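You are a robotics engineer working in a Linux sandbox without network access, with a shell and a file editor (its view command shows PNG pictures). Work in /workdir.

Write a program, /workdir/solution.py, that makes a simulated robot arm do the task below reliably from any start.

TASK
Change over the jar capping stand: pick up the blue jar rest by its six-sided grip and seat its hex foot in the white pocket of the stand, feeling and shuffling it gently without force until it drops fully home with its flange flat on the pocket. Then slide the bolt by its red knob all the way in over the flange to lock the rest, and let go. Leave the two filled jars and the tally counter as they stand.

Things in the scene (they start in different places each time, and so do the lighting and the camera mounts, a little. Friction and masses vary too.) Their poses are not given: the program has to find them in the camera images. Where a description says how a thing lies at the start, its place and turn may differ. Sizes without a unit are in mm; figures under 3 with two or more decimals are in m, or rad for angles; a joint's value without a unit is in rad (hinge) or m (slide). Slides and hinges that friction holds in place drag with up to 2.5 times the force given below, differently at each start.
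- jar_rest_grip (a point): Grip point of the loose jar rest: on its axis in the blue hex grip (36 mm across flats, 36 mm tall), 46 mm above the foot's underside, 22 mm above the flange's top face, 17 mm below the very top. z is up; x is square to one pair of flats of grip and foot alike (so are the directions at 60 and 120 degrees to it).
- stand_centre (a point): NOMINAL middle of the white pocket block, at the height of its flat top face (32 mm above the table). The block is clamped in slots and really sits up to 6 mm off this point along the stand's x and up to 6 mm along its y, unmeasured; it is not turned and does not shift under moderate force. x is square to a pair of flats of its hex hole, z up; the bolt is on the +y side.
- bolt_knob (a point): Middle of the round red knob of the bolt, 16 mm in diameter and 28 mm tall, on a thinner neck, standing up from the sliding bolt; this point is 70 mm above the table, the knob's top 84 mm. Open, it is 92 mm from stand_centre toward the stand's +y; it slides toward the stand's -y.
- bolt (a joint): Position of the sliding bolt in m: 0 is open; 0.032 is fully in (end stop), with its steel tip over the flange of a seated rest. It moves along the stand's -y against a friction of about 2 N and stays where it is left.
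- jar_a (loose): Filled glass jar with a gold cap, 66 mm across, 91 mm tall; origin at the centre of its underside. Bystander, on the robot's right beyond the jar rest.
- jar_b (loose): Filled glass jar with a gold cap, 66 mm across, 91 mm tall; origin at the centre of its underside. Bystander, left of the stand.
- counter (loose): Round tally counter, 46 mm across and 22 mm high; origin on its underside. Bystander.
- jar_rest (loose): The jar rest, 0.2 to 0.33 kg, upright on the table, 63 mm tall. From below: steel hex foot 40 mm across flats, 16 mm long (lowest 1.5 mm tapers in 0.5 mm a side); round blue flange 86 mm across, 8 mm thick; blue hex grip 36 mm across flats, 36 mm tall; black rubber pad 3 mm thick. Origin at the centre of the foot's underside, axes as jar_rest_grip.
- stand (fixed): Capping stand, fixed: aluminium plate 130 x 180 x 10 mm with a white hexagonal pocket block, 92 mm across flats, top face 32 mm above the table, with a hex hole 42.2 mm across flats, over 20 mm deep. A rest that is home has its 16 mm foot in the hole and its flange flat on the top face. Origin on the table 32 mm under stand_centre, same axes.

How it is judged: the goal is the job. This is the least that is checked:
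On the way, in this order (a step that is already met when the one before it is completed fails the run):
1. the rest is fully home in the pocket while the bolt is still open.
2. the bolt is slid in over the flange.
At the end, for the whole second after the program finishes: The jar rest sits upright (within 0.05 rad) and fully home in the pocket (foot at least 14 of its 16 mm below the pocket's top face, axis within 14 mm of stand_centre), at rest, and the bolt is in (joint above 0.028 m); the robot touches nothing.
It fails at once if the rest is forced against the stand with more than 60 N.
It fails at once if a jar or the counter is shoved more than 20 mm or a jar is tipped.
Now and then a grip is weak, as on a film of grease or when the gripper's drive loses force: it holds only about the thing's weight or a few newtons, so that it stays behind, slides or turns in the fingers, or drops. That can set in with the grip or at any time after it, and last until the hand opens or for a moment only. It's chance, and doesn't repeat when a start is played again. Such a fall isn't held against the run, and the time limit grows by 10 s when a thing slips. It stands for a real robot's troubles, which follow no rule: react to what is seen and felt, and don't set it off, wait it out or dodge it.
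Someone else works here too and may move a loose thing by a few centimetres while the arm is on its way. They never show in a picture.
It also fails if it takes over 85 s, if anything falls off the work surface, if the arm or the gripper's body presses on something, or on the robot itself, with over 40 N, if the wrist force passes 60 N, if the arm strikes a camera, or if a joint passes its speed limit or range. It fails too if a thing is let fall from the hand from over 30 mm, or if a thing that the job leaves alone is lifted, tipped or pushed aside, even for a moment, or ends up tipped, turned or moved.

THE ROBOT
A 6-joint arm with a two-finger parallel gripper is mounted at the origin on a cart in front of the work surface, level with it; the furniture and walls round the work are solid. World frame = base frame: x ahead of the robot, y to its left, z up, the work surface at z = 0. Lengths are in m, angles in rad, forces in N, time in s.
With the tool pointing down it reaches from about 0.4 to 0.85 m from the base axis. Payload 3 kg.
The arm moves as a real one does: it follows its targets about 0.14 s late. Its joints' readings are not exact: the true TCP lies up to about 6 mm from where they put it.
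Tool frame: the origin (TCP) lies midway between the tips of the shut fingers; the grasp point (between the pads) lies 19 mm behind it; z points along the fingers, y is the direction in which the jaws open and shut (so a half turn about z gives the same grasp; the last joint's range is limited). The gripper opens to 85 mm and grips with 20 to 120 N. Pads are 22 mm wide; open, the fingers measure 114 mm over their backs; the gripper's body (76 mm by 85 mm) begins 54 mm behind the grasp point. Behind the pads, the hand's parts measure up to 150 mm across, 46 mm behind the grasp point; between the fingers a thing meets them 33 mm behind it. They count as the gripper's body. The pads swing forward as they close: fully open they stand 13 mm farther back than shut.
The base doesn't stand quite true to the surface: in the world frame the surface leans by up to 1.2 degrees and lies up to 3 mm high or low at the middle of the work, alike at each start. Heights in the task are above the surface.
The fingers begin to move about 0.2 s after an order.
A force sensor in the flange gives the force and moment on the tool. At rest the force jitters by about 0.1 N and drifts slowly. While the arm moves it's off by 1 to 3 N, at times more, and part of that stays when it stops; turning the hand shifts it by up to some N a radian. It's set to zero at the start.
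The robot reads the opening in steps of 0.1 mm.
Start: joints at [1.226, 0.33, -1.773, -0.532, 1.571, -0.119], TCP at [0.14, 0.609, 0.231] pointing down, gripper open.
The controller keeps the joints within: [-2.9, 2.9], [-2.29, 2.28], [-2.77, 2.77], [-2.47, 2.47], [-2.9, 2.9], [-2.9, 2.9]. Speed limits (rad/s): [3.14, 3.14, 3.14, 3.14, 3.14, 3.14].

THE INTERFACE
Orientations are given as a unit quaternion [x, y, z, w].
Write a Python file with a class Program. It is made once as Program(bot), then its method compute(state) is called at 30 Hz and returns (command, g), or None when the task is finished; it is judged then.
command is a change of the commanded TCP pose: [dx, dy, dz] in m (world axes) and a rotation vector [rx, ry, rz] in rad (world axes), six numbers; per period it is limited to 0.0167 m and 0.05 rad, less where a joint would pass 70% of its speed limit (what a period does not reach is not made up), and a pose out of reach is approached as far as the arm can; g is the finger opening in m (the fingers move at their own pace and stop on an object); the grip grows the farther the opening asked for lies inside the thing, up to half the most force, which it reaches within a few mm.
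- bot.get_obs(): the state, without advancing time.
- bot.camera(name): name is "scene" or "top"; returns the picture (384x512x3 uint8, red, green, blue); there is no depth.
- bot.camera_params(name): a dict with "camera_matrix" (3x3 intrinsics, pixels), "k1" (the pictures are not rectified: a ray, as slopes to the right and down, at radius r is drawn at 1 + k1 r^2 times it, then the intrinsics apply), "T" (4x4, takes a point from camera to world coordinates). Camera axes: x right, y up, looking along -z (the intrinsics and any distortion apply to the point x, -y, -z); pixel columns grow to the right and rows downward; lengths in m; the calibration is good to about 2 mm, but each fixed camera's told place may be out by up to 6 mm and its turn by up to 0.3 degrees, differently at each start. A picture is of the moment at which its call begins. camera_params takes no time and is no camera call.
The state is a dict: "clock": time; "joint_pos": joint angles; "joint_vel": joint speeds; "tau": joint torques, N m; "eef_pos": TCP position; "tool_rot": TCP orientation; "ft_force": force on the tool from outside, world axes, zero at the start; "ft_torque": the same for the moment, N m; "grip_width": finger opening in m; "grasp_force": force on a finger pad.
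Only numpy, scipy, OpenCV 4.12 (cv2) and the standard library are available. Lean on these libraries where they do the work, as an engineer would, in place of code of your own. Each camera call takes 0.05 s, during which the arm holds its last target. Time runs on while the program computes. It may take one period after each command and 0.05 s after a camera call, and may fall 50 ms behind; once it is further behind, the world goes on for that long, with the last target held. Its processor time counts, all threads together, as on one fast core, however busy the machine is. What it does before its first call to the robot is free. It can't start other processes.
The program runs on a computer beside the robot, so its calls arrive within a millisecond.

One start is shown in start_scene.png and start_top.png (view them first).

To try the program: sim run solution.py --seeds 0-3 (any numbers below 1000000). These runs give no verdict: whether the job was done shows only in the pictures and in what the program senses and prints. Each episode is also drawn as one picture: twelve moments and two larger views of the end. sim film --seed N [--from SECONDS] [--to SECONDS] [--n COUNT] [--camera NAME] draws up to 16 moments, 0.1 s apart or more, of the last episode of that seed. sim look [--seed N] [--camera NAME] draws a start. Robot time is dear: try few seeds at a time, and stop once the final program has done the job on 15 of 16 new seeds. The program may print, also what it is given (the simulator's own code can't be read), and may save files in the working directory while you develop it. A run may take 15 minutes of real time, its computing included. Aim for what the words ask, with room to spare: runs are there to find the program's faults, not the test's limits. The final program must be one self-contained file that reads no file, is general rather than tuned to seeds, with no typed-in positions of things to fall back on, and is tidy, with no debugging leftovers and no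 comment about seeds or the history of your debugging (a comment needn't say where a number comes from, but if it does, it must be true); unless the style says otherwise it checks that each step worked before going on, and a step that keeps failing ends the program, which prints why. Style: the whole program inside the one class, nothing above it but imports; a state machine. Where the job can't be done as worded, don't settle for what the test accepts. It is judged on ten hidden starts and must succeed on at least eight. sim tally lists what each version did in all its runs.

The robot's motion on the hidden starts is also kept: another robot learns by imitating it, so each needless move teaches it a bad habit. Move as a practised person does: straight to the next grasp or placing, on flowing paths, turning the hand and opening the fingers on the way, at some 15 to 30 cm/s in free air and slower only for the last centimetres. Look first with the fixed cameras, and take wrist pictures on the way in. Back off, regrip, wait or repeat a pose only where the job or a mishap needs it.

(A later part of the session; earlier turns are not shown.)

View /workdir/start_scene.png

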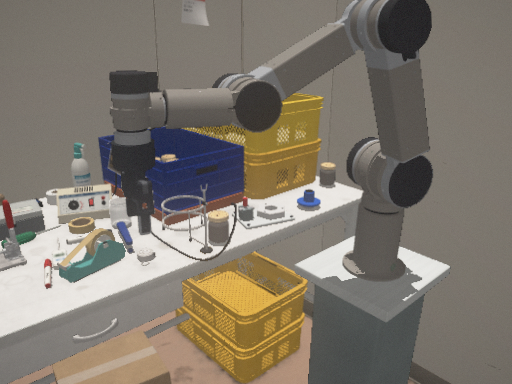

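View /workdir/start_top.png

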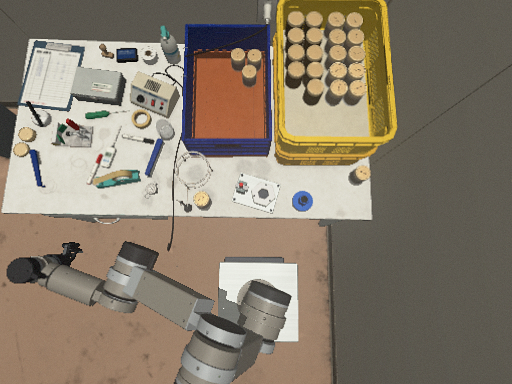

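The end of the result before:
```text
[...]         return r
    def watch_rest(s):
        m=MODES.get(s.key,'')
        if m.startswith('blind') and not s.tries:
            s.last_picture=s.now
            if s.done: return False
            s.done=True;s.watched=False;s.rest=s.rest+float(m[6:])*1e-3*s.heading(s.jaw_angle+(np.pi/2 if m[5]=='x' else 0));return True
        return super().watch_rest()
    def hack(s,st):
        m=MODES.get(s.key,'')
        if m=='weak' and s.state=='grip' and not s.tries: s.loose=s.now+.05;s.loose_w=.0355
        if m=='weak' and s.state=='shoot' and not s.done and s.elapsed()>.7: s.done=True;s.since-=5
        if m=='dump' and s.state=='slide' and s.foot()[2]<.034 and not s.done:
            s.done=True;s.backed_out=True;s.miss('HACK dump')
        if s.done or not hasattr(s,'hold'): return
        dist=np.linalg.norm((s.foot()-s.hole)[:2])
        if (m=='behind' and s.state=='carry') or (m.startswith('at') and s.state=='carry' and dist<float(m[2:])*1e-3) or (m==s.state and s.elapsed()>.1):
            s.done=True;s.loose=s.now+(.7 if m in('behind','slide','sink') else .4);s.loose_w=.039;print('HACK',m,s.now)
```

```bash
cd /workdir && cat solution.py dbg.txt > dev.py; sim run dev.py --seeds 304; sim run dev.py --seeds 301
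```

```text
seed 304: ran (30.82 s, 0.11 s of it while the program computed)
  peaks (forces smoothed over 0.04 s; joint_speed as a share of its limit): {'wrist_N': 23.68, 'joint_speed': 0.46}
  printed:
    seat err (slide,side,z) [-1.2 -0.  -0.6] corr [-0.9  3.4 -0.4] w 34.6
    bolt travel 34.9 w 15.8 sq 7
    17.9 s: the bolt is not in; trying again
    bolt travel 34.8 w 15.8 sq 6
    21.3 s: the bolt is not in; trying again
    bolt travel 34.8 w 15.8 sq 5
    24.8 s: the bolt is not in; trying again
    bolt travel 34.8 w 15.8 sq 6
    Stopped: the bolt is not in, 4 times
    TRUTH bolt 32.1 rest [-1.4  0.2] scene 0.02359523809523812
    166302 survey 0.0 reach 0.2 grip 5.1 carry 5.7 lower 7.9 slide 8.6 sink 10.1 [home [ 0.4 -1. ]] release 13.0 reach_knob 13.2 [home [ 0.9 -0.8]] shoot 14.9 let_go 16.7 withdraw 17.0 reach_knob 17.9 [home [ 1.3 -1. ]] shoot 19.0 let_go 20.1 withdraw 20.4 reach_knob 21.3 [home [ 1.3 -1. ]] shoot 22.4 let_go 23.6 withdraw 23.9 reach_knob 24.8 [home [ 1.2 -1. ]] shoot 25.9 let_go 27.0 withdraw 27.3 finished 28.2 finished 28.2
    {'grip': 8, 'lower': 1, 'slide': 3, 'sink': 19, 'release': 21, 'reach_knob': 13, 'shoot': 16, 'let_go': 24, 'withdraw': 2, 'finished': 2}
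seed 304 drawn, picture: /workdir/pics/film_73_304.png
1 run
seed 301: ran (30.26 s, 0.19 s of it while the program computed)
  peaks (forces smoothed over 0.04 s; joint_speed as a share of its limit): {'wrist_N': 21.83, 'joint_speed': 0.26}; upsets: ['jar_rest was moved 23 mm at 3.4 s']
  printed:
    13.2 s: the foot did not go home; trying again
    20.0 s: the foot did not go home; trying again
    found rel hole [-2.3  0.2 17.2] lean [0. 0. 0.] yaw rel 2 True
    bolt travel 29.3 w 15.8 sq 7
    The rest is seated and the bolt is in.
    TRUTH bolt 30.6 rest [-2.1  0.3] scene 0.03525000000000004
    174378 survey 0.0 reach 0.2 reach 3.7 grip 5.1 carry 5.6 lower 7.4 slide 8.1 sink 10.4 [home [-6.5  0.3]] back_out 13.2 lower 14.1 slide 14.6 sink 16.9 [home [-7.1  0.4]] stand_clear 20.0 [home [-4.  -0.1]] reach_knob 22.4 [home [-4.  0.]] shoot 24.9 let_go 26.4 withdraw 26.6 [home [-3.1 -0.3]] finished 27.6 finished 27.6
    {'grip': 7, 'lower': 2, 'slide': 25, 'sink': 23, 'back_out': 21, 'stand_clear': 16, 'reach_knob': 1, 'shoot': 13, 'let_go': 19, 'withdraw': 2, 'finished': 1}
seed 301 drawn, picture: /workdir/pics/film_74_301.png
1 run
```

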